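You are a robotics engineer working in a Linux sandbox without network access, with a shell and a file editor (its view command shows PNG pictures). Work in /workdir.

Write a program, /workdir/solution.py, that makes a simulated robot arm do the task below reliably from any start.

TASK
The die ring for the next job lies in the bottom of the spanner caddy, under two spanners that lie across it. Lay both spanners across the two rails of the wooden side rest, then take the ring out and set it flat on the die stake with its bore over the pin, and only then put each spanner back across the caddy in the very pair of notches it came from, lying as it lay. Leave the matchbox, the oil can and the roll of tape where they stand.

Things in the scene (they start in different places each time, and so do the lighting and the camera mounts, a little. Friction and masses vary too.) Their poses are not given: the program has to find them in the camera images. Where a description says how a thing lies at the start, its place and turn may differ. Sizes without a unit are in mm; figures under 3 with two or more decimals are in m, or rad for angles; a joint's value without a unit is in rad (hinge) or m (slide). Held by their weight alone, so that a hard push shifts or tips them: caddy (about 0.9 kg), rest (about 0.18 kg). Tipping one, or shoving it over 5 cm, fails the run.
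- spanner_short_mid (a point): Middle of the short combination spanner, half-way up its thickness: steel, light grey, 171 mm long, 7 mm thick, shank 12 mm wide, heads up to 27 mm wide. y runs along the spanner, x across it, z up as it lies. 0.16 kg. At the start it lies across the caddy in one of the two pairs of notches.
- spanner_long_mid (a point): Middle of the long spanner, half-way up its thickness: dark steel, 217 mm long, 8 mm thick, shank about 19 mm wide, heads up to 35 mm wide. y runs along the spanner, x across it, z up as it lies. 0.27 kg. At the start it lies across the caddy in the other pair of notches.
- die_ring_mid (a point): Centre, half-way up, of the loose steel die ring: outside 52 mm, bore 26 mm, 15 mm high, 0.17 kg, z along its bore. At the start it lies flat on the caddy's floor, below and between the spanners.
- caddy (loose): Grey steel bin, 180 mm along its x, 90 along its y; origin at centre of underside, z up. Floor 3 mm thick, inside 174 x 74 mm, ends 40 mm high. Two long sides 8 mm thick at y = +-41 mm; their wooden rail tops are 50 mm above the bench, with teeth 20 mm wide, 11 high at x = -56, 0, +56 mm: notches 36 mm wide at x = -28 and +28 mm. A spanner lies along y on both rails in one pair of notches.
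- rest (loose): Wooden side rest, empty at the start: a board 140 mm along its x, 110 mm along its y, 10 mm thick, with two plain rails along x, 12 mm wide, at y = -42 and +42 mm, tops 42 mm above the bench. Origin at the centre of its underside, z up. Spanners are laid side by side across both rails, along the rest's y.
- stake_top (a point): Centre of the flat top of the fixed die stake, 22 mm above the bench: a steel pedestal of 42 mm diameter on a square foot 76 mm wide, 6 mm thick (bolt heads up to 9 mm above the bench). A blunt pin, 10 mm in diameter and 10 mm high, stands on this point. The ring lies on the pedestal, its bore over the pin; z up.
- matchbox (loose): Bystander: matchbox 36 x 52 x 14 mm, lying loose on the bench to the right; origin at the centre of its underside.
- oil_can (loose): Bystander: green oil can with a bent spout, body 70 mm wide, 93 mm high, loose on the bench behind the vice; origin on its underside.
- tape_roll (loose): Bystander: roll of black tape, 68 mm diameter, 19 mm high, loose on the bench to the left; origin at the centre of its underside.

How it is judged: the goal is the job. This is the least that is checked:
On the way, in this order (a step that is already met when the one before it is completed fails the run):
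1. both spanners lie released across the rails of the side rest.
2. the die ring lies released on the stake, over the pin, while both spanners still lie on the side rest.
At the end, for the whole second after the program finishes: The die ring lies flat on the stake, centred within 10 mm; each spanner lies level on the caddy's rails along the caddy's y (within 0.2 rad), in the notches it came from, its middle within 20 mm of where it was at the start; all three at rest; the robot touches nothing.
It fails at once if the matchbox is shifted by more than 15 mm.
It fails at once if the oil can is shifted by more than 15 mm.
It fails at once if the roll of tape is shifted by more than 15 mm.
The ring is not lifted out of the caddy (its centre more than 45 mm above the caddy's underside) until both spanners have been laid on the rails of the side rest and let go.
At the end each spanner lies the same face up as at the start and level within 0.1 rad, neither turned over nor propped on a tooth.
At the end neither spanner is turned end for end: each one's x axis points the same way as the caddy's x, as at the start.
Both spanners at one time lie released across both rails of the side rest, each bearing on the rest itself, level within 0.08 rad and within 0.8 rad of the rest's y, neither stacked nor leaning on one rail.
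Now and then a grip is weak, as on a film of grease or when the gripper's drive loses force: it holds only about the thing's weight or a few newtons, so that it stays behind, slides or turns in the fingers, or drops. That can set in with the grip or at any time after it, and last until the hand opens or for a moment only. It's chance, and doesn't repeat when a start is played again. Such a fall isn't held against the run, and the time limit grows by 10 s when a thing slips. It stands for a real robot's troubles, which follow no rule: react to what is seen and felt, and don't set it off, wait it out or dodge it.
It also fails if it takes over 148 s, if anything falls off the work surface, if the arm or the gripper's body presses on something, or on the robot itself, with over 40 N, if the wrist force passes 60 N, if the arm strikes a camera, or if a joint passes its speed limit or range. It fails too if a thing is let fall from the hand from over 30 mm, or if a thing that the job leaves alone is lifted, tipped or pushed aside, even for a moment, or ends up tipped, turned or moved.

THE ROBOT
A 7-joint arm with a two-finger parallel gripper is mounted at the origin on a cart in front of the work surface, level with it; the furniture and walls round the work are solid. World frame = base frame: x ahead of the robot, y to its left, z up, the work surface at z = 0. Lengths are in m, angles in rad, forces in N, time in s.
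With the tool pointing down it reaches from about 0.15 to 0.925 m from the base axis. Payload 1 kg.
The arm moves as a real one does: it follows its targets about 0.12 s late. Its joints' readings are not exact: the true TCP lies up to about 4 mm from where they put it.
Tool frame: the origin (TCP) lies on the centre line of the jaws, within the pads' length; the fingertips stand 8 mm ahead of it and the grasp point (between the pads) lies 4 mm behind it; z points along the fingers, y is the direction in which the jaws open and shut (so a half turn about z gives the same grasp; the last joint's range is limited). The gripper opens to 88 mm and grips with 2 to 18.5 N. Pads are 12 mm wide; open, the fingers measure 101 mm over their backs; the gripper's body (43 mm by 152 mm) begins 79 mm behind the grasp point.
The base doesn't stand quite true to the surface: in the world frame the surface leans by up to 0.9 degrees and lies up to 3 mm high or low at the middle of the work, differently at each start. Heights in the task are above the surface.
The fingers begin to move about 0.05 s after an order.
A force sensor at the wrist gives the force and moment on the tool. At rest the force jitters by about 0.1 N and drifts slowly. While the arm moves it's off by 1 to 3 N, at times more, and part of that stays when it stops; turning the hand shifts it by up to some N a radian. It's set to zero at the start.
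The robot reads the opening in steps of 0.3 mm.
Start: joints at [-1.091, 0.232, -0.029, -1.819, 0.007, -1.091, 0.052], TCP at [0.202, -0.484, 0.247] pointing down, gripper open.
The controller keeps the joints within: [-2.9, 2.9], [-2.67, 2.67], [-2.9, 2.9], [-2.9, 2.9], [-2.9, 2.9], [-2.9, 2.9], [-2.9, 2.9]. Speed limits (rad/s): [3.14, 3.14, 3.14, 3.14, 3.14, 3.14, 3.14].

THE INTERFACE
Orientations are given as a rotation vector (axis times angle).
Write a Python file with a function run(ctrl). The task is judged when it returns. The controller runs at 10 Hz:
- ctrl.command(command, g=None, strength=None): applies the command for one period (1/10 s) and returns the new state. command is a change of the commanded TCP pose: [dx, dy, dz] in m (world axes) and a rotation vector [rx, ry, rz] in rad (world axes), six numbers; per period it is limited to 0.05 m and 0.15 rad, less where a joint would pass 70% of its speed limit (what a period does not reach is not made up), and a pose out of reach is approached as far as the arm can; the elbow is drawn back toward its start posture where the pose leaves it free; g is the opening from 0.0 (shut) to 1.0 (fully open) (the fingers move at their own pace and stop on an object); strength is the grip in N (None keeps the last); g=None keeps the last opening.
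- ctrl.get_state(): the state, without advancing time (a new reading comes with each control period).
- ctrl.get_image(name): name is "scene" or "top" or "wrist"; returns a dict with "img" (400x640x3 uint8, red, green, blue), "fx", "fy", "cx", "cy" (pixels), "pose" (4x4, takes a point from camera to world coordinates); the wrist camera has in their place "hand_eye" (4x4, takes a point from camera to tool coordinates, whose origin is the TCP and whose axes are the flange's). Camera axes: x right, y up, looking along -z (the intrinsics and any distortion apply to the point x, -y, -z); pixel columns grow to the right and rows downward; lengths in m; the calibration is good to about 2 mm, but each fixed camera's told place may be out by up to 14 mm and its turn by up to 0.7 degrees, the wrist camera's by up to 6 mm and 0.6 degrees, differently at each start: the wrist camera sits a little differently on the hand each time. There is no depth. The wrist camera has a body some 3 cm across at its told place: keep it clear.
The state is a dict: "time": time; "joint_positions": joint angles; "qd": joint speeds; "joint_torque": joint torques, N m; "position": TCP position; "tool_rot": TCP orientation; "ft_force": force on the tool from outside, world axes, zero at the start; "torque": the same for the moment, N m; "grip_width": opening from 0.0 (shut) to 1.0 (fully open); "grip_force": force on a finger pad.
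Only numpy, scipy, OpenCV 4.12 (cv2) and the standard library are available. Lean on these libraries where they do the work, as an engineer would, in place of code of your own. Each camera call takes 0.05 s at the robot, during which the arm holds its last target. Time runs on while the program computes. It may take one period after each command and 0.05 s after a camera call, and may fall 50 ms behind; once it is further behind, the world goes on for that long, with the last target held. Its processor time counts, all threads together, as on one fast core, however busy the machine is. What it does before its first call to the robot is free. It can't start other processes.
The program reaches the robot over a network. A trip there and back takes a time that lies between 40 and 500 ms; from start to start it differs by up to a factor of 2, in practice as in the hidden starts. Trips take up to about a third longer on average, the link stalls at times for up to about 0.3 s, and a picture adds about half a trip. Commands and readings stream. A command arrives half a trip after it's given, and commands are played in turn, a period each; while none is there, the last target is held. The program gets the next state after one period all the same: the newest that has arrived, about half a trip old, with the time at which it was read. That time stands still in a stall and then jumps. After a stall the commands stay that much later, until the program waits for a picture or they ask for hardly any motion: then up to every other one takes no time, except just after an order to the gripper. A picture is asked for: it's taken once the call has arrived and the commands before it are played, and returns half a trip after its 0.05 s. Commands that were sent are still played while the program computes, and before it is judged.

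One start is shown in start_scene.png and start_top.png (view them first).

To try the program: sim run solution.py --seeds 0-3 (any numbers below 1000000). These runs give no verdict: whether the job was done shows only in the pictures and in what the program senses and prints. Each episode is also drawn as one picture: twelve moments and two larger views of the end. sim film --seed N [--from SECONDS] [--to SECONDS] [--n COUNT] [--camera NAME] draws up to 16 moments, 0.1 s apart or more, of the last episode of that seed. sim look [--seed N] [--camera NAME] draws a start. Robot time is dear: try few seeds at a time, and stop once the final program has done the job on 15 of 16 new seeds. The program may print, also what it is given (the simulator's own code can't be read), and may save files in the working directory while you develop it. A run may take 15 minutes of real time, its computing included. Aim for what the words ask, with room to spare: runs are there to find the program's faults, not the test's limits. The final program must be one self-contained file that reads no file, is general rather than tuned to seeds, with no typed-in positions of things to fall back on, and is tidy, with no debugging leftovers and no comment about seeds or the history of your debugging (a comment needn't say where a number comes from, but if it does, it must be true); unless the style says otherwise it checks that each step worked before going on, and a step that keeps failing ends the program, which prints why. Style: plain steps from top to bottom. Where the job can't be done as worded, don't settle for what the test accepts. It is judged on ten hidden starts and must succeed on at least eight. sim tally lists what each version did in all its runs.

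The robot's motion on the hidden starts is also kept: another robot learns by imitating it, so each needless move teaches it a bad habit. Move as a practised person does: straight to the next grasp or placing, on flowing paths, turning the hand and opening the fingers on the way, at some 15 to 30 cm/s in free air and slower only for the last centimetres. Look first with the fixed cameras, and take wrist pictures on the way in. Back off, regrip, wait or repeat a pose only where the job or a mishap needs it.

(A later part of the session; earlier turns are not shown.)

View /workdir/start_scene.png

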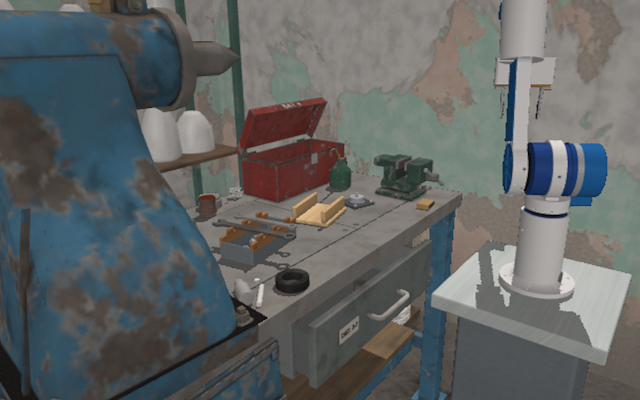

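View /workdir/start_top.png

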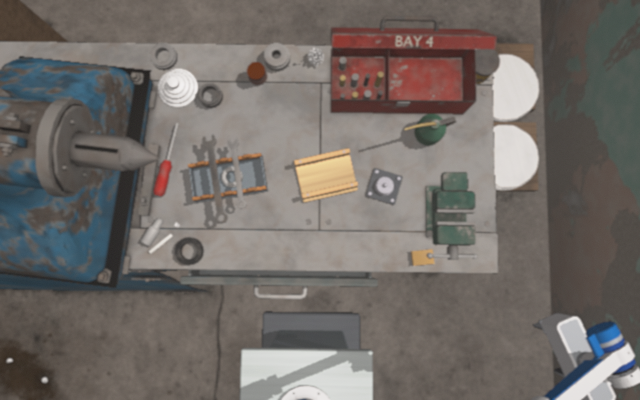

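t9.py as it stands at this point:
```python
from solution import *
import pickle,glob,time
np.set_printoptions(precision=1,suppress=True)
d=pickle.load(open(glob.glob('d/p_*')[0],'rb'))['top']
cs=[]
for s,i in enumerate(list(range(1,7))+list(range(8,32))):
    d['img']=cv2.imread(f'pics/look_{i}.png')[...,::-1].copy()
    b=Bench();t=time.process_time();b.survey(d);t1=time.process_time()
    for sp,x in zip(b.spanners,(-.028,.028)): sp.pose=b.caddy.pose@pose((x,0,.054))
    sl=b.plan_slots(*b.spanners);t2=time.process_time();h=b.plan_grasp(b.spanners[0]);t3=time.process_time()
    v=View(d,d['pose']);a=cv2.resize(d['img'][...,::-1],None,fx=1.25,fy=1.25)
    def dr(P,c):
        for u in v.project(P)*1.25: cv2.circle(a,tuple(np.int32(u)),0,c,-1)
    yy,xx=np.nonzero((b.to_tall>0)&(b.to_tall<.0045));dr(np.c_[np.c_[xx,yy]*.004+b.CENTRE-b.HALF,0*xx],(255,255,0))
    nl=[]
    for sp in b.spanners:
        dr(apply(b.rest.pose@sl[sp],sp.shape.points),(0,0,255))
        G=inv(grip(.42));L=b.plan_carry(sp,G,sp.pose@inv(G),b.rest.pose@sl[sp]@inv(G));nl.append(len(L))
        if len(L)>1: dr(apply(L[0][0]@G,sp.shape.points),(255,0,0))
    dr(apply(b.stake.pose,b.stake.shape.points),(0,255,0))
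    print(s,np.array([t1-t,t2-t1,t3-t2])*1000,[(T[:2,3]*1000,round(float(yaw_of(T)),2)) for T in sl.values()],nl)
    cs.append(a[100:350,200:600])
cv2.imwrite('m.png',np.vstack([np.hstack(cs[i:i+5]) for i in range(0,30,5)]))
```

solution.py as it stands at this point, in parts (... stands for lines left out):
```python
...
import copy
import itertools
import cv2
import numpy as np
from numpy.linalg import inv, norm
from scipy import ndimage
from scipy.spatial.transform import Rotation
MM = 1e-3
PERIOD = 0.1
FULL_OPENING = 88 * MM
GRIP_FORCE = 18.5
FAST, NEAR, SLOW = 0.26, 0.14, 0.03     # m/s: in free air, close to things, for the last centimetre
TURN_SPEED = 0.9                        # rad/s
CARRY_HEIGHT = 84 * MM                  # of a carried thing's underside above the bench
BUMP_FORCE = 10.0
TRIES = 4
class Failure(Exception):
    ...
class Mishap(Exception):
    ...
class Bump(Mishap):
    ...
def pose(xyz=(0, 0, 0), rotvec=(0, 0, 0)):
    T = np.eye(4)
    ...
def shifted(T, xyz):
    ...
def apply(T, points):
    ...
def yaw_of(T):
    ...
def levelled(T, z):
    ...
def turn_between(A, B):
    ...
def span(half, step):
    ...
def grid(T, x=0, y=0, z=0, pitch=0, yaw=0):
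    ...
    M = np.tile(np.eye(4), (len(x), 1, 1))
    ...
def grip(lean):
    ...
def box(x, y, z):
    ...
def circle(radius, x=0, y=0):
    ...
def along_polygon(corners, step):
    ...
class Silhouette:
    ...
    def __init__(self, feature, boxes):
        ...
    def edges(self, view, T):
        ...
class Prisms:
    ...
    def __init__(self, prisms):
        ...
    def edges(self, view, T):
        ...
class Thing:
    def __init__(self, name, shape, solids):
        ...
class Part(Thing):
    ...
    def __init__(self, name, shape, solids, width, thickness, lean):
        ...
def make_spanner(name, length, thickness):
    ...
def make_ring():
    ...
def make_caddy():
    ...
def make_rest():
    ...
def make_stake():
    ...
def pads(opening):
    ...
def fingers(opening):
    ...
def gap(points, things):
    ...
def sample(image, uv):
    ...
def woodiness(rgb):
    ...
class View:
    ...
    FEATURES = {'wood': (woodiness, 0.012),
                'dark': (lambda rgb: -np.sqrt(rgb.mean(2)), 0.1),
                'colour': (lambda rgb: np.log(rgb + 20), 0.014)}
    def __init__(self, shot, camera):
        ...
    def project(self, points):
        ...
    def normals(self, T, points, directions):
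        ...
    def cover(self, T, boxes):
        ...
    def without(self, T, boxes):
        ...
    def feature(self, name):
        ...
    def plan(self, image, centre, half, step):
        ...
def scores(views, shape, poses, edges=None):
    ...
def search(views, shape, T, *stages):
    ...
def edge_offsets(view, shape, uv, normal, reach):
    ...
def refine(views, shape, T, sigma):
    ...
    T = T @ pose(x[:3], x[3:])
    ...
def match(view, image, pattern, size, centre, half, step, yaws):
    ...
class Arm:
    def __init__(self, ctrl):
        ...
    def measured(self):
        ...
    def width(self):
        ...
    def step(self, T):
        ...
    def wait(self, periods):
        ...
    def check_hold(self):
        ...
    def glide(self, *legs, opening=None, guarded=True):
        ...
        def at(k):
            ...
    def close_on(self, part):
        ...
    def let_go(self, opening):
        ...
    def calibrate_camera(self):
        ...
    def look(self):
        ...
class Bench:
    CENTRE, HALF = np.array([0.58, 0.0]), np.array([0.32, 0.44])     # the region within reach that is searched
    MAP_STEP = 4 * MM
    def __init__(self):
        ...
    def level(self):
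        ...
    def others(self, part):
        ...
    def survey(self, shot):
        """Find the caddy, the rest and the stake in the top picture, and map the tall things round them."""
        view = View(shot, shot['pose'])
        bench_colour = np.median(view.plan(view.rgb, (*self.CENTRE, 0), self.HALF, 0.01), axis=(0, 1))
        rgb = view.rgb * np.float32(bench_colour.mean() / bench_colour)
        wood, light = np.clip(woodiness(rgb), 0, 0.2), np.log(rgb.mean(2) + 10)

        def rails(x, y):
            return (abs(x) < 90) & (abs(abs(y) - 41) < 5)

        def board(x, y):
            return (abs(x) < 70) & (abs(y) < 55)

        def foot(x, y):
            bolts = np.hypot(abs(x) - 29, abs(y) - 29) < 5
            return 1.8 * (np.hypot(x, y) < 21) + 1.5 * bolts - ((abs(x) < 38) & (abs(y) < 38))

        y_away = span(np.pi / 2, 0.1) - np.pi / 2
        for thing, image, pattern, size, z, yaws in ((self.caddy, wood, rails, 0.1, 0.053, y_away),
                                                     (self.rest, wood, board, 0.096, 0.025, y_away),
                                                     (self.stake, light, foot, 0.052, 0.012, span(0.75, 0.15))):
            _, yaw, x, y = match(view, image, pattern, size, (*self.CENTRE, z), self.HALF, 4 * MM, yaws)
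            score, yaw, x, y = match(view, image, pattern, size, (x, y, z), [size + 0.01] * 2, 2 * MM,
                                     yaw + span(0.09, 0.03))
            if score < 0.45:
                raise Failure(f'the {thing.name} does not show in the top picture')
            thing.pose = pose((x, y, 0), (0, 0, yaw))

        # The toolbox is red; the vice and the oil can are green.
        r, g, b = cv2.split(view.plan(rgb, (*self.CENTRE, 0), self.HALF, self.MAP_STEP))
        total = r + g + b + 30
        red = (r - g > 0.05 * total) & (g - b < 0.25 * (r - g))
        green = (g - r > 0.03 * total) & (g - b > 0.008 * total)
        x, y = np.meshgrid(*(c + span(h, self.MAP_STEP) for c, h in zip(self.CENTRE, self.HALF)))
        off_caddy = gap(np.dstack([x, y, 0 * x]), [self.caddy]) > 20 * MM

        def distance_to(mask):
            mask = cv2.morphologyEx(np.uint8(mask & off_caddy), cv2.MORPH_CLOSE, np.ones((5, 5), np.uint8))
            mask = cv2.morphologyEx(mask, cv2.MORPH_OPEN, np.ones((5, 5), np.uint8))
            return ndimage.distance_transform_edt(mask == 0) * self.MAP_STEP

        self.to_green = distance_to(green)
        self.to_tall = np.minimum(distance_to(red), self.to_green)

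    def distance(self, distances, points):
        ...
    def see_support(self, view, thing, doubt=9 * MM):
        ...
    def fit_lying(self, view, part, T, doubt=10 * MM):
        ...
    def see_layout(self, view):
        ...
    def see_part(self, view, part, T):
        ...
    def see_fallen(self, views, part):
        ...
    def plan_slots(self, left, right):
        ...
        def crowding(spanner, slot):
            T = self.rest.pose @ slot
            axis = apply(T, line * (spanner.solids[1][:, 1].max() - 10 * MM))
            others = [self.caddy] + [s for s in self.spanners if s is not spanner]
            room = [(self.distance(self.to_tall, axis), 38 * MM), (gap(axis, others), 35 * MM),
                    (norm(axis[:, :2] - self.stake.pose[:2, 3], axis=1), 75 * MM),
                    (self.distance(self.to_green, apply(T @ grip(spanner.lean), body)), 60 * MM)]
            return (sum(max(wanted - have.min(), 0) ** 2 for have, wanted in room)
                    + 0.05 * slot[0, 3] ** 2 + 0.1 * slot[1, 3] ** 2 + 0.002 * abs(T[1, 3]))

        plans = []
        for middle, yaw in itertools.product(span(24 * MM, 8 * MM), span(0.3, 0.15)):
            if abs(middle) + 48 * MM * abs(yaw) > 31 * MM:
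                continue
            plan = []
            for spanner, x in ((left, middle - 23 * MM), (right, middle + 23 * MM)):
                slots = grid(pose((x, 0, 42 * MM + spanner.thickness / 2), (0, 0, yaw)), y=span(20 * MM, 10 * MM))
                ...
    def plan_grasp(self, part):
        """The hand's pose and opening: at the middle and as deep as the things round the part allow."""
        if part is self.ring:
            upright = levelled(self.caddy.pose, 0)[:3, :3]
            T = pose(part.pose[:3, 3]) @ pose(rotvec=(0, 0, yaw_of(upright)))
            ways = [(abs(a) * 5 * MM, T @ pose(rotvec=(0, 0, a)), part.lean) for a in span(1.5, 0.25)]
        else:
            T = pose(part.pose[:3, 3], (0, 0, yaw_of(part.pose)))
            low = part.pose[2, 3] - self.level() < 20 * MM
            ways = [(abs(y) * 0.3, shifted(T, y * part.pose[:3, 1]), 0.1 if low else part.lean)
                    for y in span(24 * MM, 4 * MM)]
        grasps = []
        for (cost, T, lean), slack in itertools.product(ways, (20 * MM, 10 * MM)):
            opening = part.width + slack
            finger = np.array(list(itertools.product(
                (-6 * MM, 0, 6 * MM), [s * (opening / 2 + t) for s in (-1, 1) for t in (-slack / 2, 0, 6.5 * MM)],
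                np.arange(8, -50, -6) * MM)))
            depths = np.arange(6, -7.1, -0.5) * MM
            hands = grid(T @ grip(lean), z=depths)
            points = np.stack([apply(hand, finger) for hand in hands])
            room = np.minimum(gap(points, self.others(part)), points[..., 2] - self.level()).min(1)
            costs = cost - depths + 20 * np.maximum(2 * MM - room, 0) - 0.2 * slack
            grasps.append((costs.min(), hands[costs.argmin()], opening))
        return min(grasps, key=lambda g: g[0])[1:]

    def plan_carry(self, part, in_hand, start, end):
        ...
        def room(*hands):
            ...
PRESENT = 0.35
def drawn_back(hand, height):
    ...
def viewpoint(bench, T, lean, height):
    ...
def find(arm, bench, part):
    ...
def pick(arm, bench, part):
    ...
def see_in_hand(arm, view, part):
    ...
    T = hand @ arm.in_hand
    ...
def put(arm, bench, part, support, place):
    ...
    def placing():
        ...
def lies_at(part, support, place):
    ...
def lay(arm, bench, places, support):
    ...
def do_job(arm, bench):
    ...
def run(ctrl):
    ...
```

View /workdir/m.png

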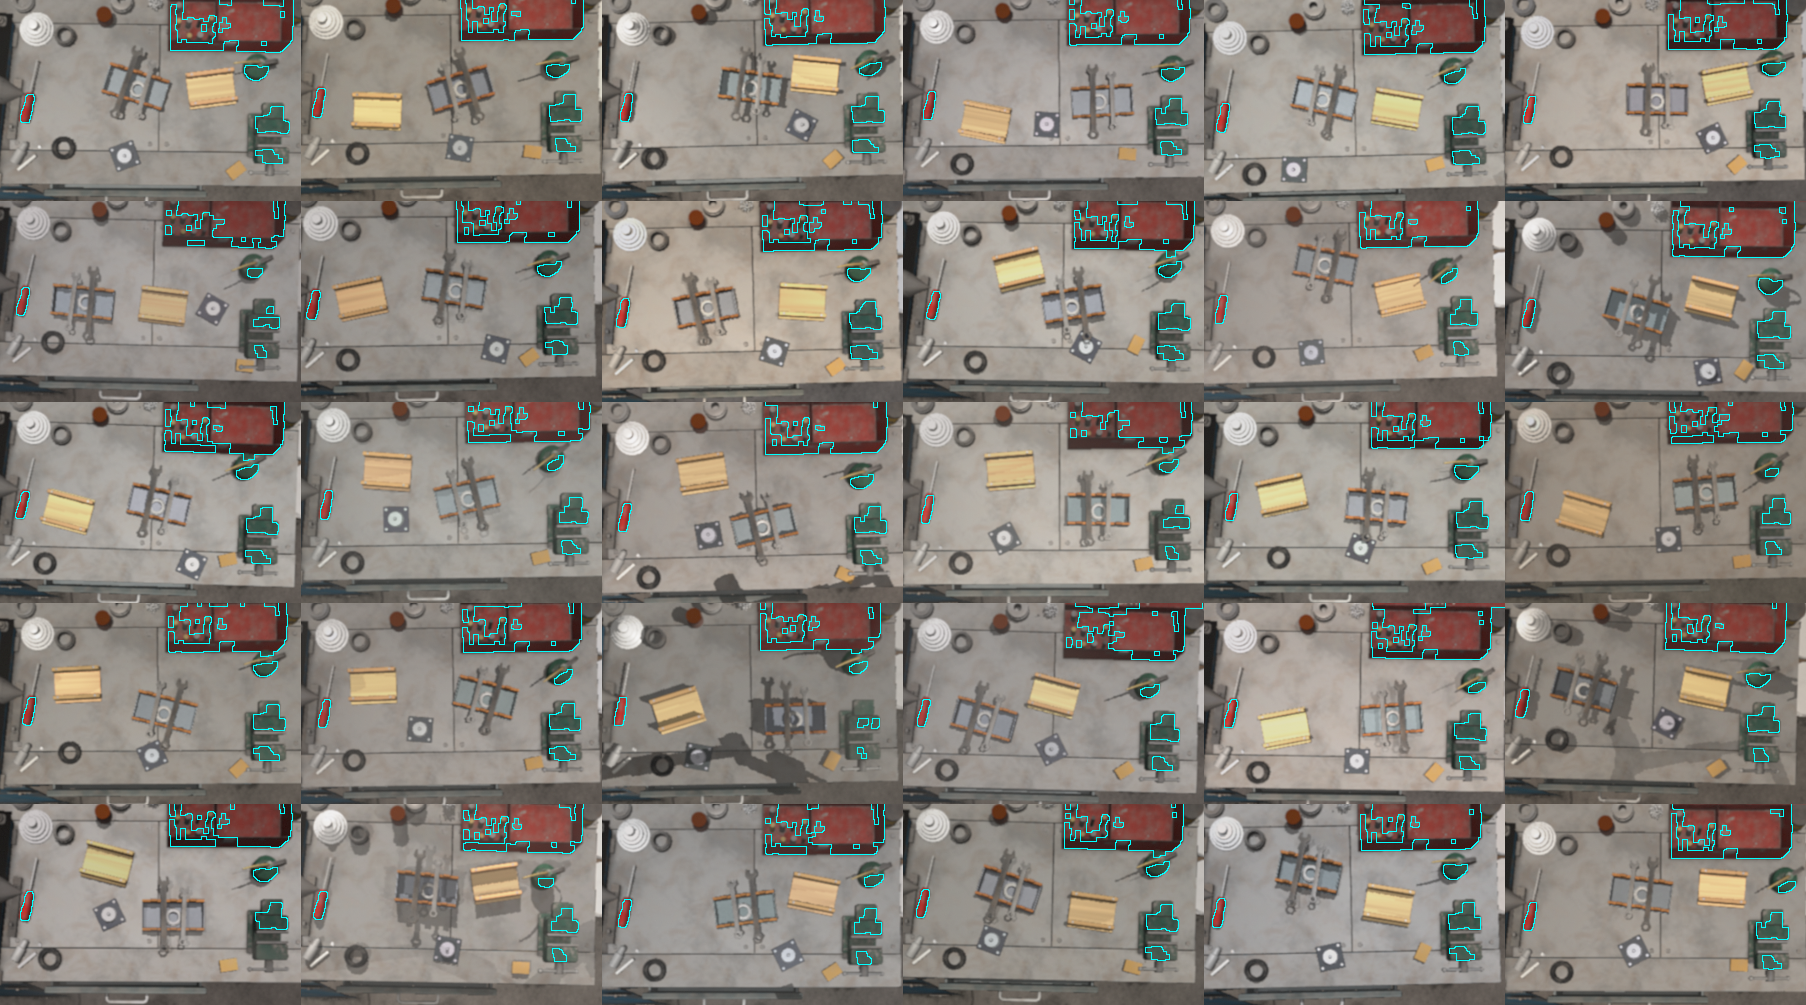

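```bash
cd /workdir; python3 - <<'E'
s=open('solution.py').read()
s=s.replace("np.clip(woodiness(rgb), 0, 0.2)","np.clip(woodiness(rgb), -0.03, 0.2)")
s=s.replace("""        grasps = []
        for (cost, T, lean), slack in itertools.product(ways, (20 * MM, 10 * MM)):
""","""        grasps = []
        for (cost, T, lean), slack in itertools.product(sorted(ways, key=lambda w: w[0]), (20 * MM, 10 * MM)):
            if grasps and min(g[0] for g in grasps) <= cost:
                break
""").replace("costs = cost - depths + 20 * np.maximum(2 * MM - room, 0) - 0.2 * slack","costs = cost + (depths[0] - depths) + 0.2 * (20 * MM - slack) + 20 * np.maximum(2 * MM - room, 0)")
open('solution.py','w').write(s)
E
python3 t9.py
```

View /workdir/m.png

```text
0 [102.2 112.9   5.8] [(array([-47., -10.]), 0.0), (array([-1.,  0.]), 0.0)] [2, 1]
1 [129.5 121.1   6.2] [(array([-7.,  0.]), 0.0), (array([39.,  0.]), 0.0)] [1, 1]
2 [125.8 114.4   5.5] [(array([-44.9, -19.1]), -0.3), (array([ 4. , -9.6]), -0.3)] [1, 1]
3 [125.2 117.7   5.6] [(array([-7.,  0.]), 0.0), (array([39.,  0.]), 0.0)] [1, 1]
4 [128.  118.4   5.7] [(array([-39.,   0.]), 0.0), (array([7., 0.]), 0.0)] [1, 1]
5 [127.6 117.    5.7] [(array([-37.5,  -9.9]), 0.15), (array([ 8.5, -9.9]), 0.15)] [1, 1]
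6 [126.3 118.8   5.7] [(array([-39.,   0.]), 0.0), (array([7., 0.]), 0.0)] [1, 1]
7 [126.1 116.    5.7] [(array([-7.,  0.]), 0.0), (array([39.,  0.]), 0.0)] [1, 1]
8 [124.8 114.3   5.5] [(array([-39.,   0.]), 0.15), (array([7., 0.]), 0.15)] [1, 1]
9 [130.1 113.6   5.7] [(array([-15.,   0.]), -0.15), (array([32.5,  9.9]), -0.15)] [1, 1]
10 [125.1 112.4   5.7] [(array([-47.,   0.]), 0.0), (array([-1., 10.]), 0.0)] [2, 2]
11 [128.6 111.4   5.4] [(array([-40.5,  -9.9]), -0.15), (array([7., 0.]), -0.15)] [1, 1]
12 [124.9 112.    5.7] [(array([-7.,  0.]), 0.0), (array([39.,  0.]), 0.0)] [1, 1]
13 [125.1 110.6   5.7] [(array([-5.5,  9.9]), -0.15), (array([40.5,  9.9]), -0.15)] [1, 1]
14 [125.  112.    5.5] [(array([-7.,  0.]), 0.0), (array([39.,  0.]), 0.0)] [1, 1]
15 [127.5 119.4   5.8] [(array([-7.,  0.]), 0.0), (array([39.,  0.]), 0.0)] [1, 1]
16 [130.  117.8   5.7] [(array([-7.,  0.]), 0.0), (array([39.,  0.]), 0.0)] [1, 1]
17 [128.8 118.7   5.8] [(array([-7.,  0.]), 0.0), (array([39.,  0.]), 0.0)] [1, 1]
18 [128.5 114.4   5.5] [(array([-7.,  0.]), 0.0), (array([39.,  0.]), 0.0)] [1, 1]
19 [126.6 116.1   5.6] [(array([-7.,  0.]), 0.0), (array([39.,  0.]), 0.0)] [2, 1]
20 [95.  73.1  4.3] [(array([-13.5,   9.9]), -0.15), (array([31.,  0.]), -0.15)] [1, 1]
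21 [95.8 73.1  4.2] [(array([-23.,   0.]), 0.0), (array([23.,  0.]), 0.0)] [1, 1]
22 [94.6 73.4  4.2] [(array([-7.,  0.]), 0.0), (array([39.,  0.]), 0.0)] [1, 1]
23 [95.3 73.3  4.3] [(array([-33.1, -19.1]), 0.3), (array([4. , 9.6]), 0.3)] [1, 1]
24 [103.1  80.5   4.1] [(array([-7.,  0.]), -0.15), (array([40.5,  9.9]), -0.15)] [1, 1]
25 [99.2 79.3  4.4] [(array([-44.9, -19.1]), -0.3), (array([  1.1, -19.1]), -0.3)] [1, 1]
26 [130.7 133.6   5.7] [(array([-47., -20.]), 0.0), (array([-1., 10.]), 0.0)] [1, 1]
27 [135.1 130.2   5.9] [(array([-39.,   0.]), 0.0), (array([7., 0.]), 0.0)] [1, 1]
28 [135.8 133.6   6. ] [(array([-39.,   0.]), 0.0), (array([7., 0.]), 0.0)] [2, 1]
29 [137.1 133.    5.8] [(array([-33.1, -19.1]), 0.3), (array([10. , -9.6]), 0.3)] [1, 1]
```

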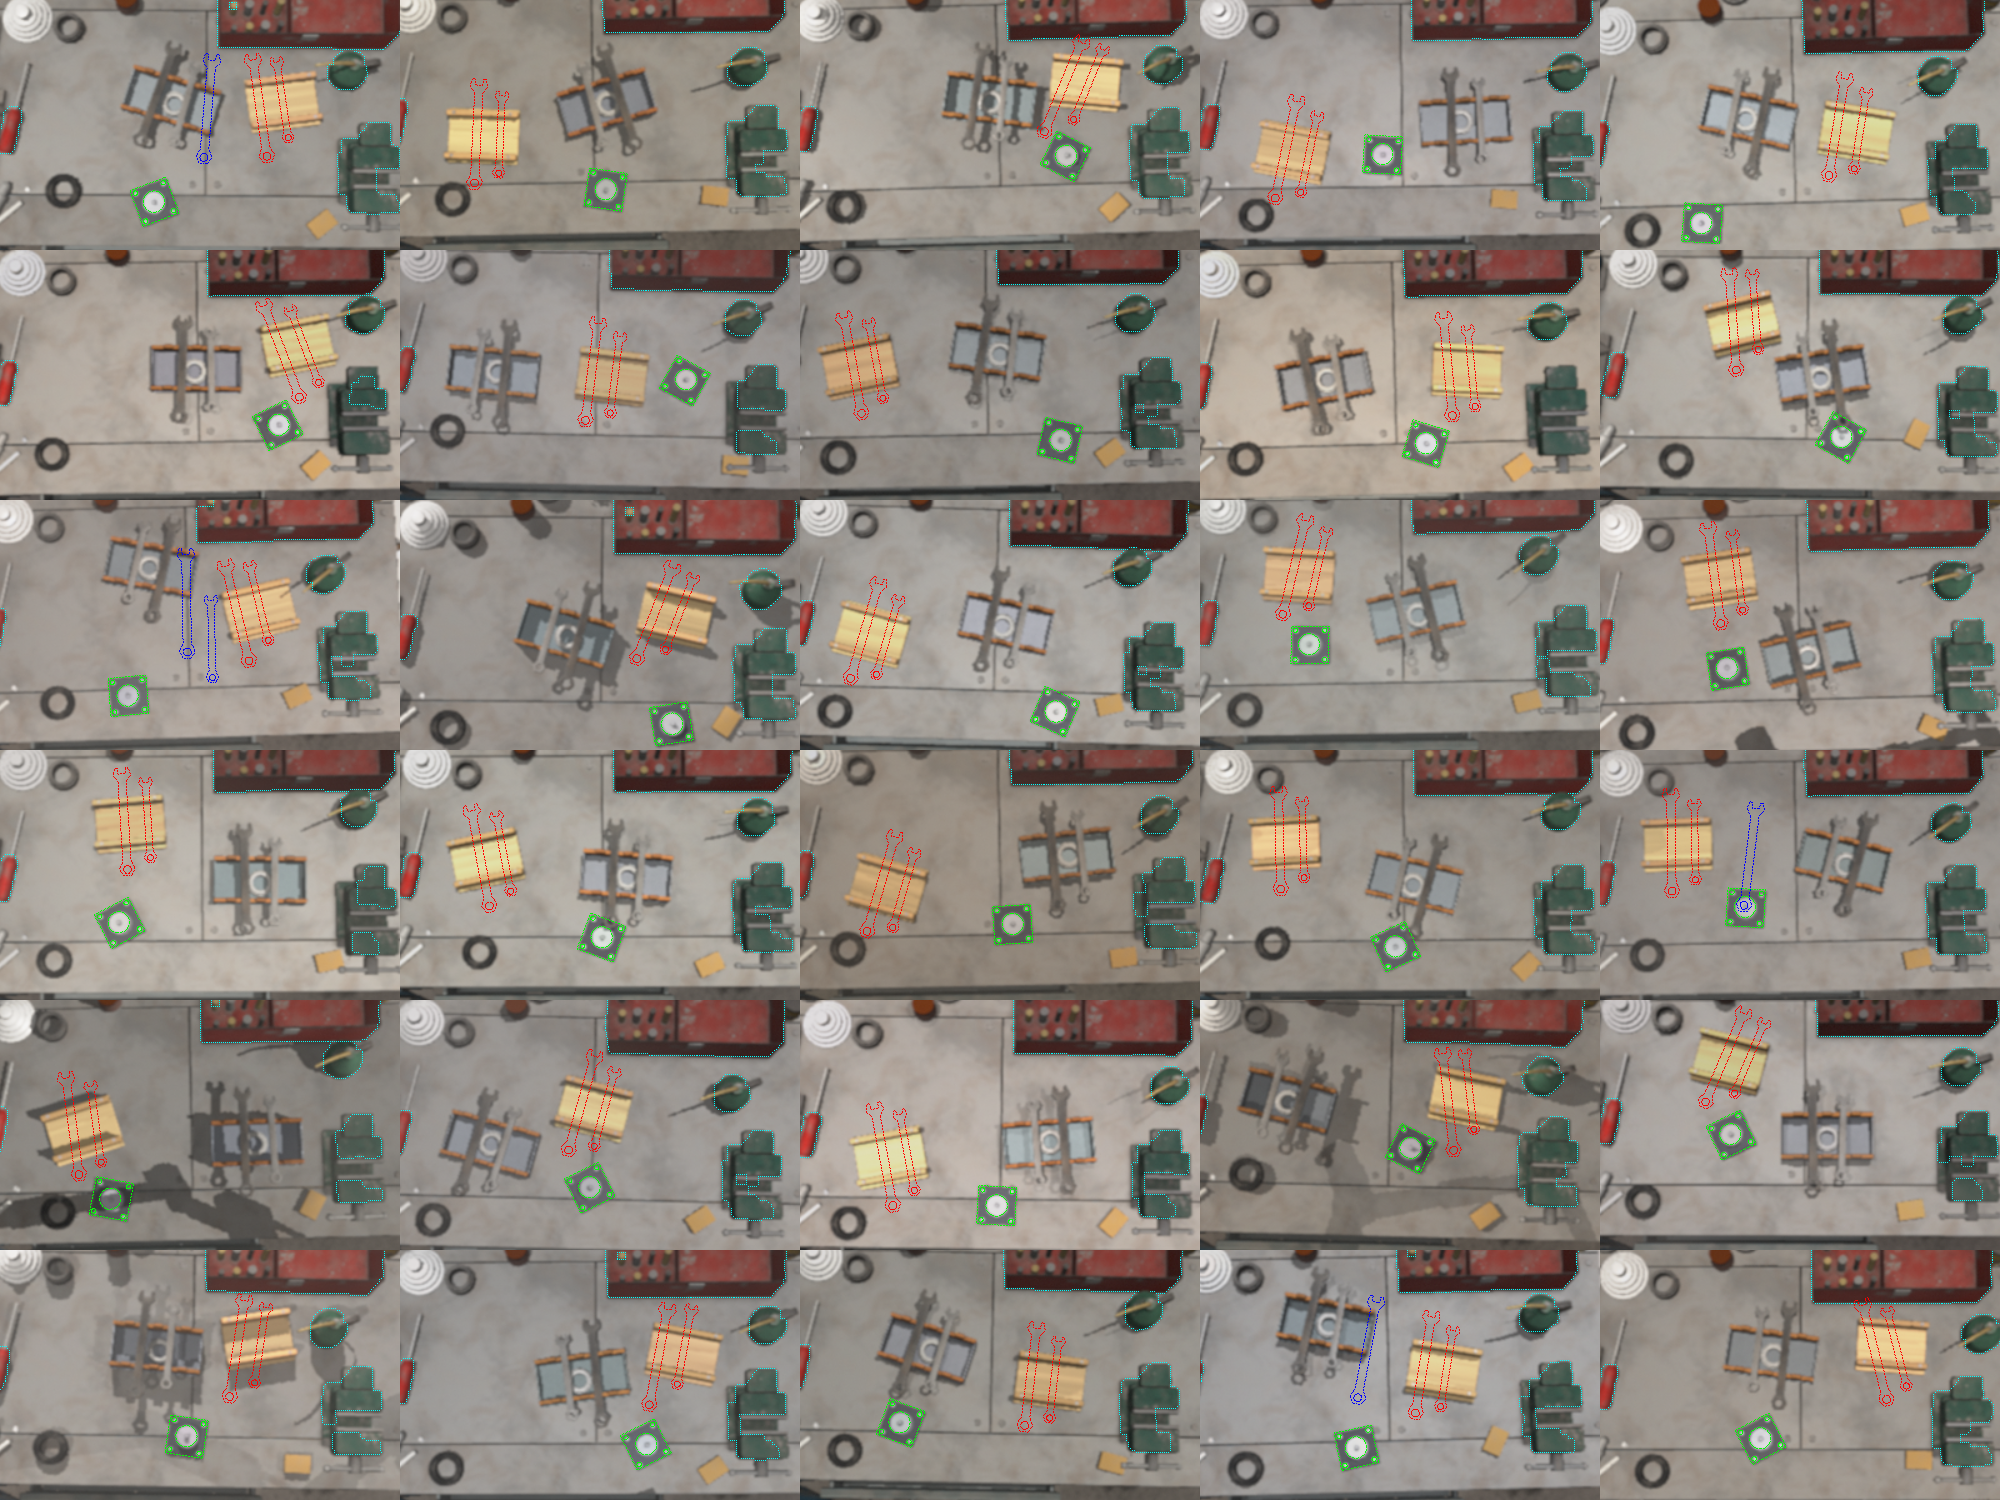

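```bash
cd /workdir; python3 - <<'E'
s=open('solution.py').read()
s=s.replace("# The toolbox is red; the vice and the oil can are green.","# The toolbox and the pot are red or brown; the vice and the oil can are green.")
s=s.replace("(g - b < 0.25 * (r - g))","(g - b < 0.7 * (r - g))")
s=s.replace("off_caddy = gap(np.dstack([x, y, 0 * x]), [self.caddy]) > 20 * MM","open_bench = gap(np.dstack([x, y, 0 * x]), [self.caddy, self.rest]) > 15 * MM").replace("mask & off_caddy","mask & open_bench")
s=s.replace("""            return (sum(max(wanted""","""            tips = apply(slot, [(x * MM, -6 * MM, 0) for x in (-25, 25)] + [(x * MM, 12 * MM, 0) for x in (-25, 25)])
            if abs(tips[:, 1]).max() > 33 * MM:        # the fingers would come too near a rail
                return np.inf
            return (sum(max(wanted""")
s=s.replace("y=span(20 * MM, 10 * MM))","y=span(24 * MM, 8 * MM))")
open('solution.py','w').write(s)
E
cat > devtail.py <<'E'

# ---- development wrapper (not part of the solution)
import pickle,time as _t
_LOG=[];_FITS=[];_SHOTS=[]
INJECT=None
class _C:
    def __init__(s,c): s.c=c;s.n=0;s.g=1;s.since=0;s.drop=0;s.t=_t.process_time()
    def get_state(s): return s.c.get_state()
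    def command(s,c,g=None,strength=None):
        cpu=_t.process_time()-s.t
        if g==0 and s.g!=0: s.n+=1;s.since=0
        s.g=g;s.since+=1
        if INJECT and g==0: g,strength=INJECT(s,g,strength)
        st=s.c.command(c,g=g,strength=strength);_LOG.append((_ARM.target.copy(),g,st,cpu));s.t=_t.process_time();return st
    def get_image(s,n):
        i=s.c.get_image(n);_SHOTS.append((n,i,s.c.get_state(),len(_LOG)));s.t=_t.process_time();return i
_refine=refine
def refine(views,shape,T,sigma):
    R,sc=_refine(views,shape,T,sigma)
    name=[t.name for t in _B.supports+_B.spanners+[_B.ring] if t.shape is shape]
    _FITS.append((len(_SHOTS)-1,(name+['pads'])[0],T,R,sc,views[-1].pose));return R,sc
def run(ctrl):
    global _ARM,_B
    _B=Bench();_ARM=Arm(_C(ctrl))
    try: do_job(_ARM,_B)
    except (Failure,Mishap) as r: print('stopped:',r)
    finally:
        fn='/workdir/d/r_%s_%03d_%03d.pkl'%(TAG,abs(_SHOTS[0][1]['pose'][0,3])*1e4%1000,abs(_SHOTS[0][1]['pose'][1,3])*1e4%1000)
        pickle.dump((_LOG,_SHOTS,_FITS),open(fn,'wb'));print(fn)
E
cat > dev.sh <<'E'
#!/bin/bash
# dev.sh tag seeds [extra python]
cat solution.py devtail.py > dev.py; echo "TAG='$1'" >> dev.py; [ -n "$3" ] && echo "$3" >> dev.py
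sim run dev.py --seeds $2
E
chmod +x dev.sh
cat > show.py <<'E'
from solution import *
import pickle,sys
np.set_printoptions(precision=1,suppress=True,linewidth=170)
L,S,F=pickle.load(open(sys.argv[1],'rb'));b=Bench();th={t.name:t for t in b.supports+b.spanners+[b.ring]}
ims=[]
for k,(n,shot,st,i) in enumerate(S):
    if k<2: continue
    a=np.uint8(255*(shot['img'][...,::-1]/255.)**.8).copy();fs=[f for f in F if f[0]==k]
    print('--',k,round(st['time'],1),'cpu',round(L[i][3],2) if i<len(L) else '')
    best={}
    for f in fs:
        if f[1] not in best or f[4]>best[f[1]][4]: best[f[1]]=f
    for _,name,T0,T,sc,cam in (fs if len(fs)<8 else sorted(fs,key=lambda f:-f[4])[:5]):
        print('   ',name.ljust(14),'%.2f'%sc,T[:3,3]*1000,Rotation.from_matrix(T[:3,:3]).as_euler('xyz')*1000,'moved',(inv(T0)@T)[:3,3]*1000)
    for _,name,T0,T,sc,cam in best.values():
        v=View(shot,cam)
        for u in v.project(apply(T,th[name].shape.edges(v,T)[0])):
            if abs(u).max()<3000: cv2.circle(a,tuple(np.int32(u*8)),7,(0,0,255) if name in('caddy','side rest','die stake') else (0,255,0),-1,cv2.LINE_AA,3)
    cv2.putText(a,'%d t=%.1f'%(k,st['time']),(5,20),0,.6,(255,255,0),2);ims.append(a)
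while len(ims)%3: ims.append(ims[0]*0)
cv2.imwrite('m.png',np.vstack([np.hstack(ims[i:i+3]) for i in range(0,len(ims),3)]))
E
./dev.sh a 0
```

```text
seed 0: ran (38.15 s, 0.71 s of it while the program computed)
  peaks (forces smoothed over 0.04 s; joint_speed as a share of its limit): {'wrist_N': 7.42, 'joint_speed': 0.54}
  printed:
    15.8 s: short spanner and long spanner on the side rest
    the die ring has slid 3 mm and turned -0.12 rad in the fingers
    23.5 s: die ring on the die stake
    36.8 s: long spanner and short spanner on the caddy
    /workdir/d/r_a_047_243.pkl
seed 0 drawn, picture: /workdir/pics/film_4_0.png
1 run
```

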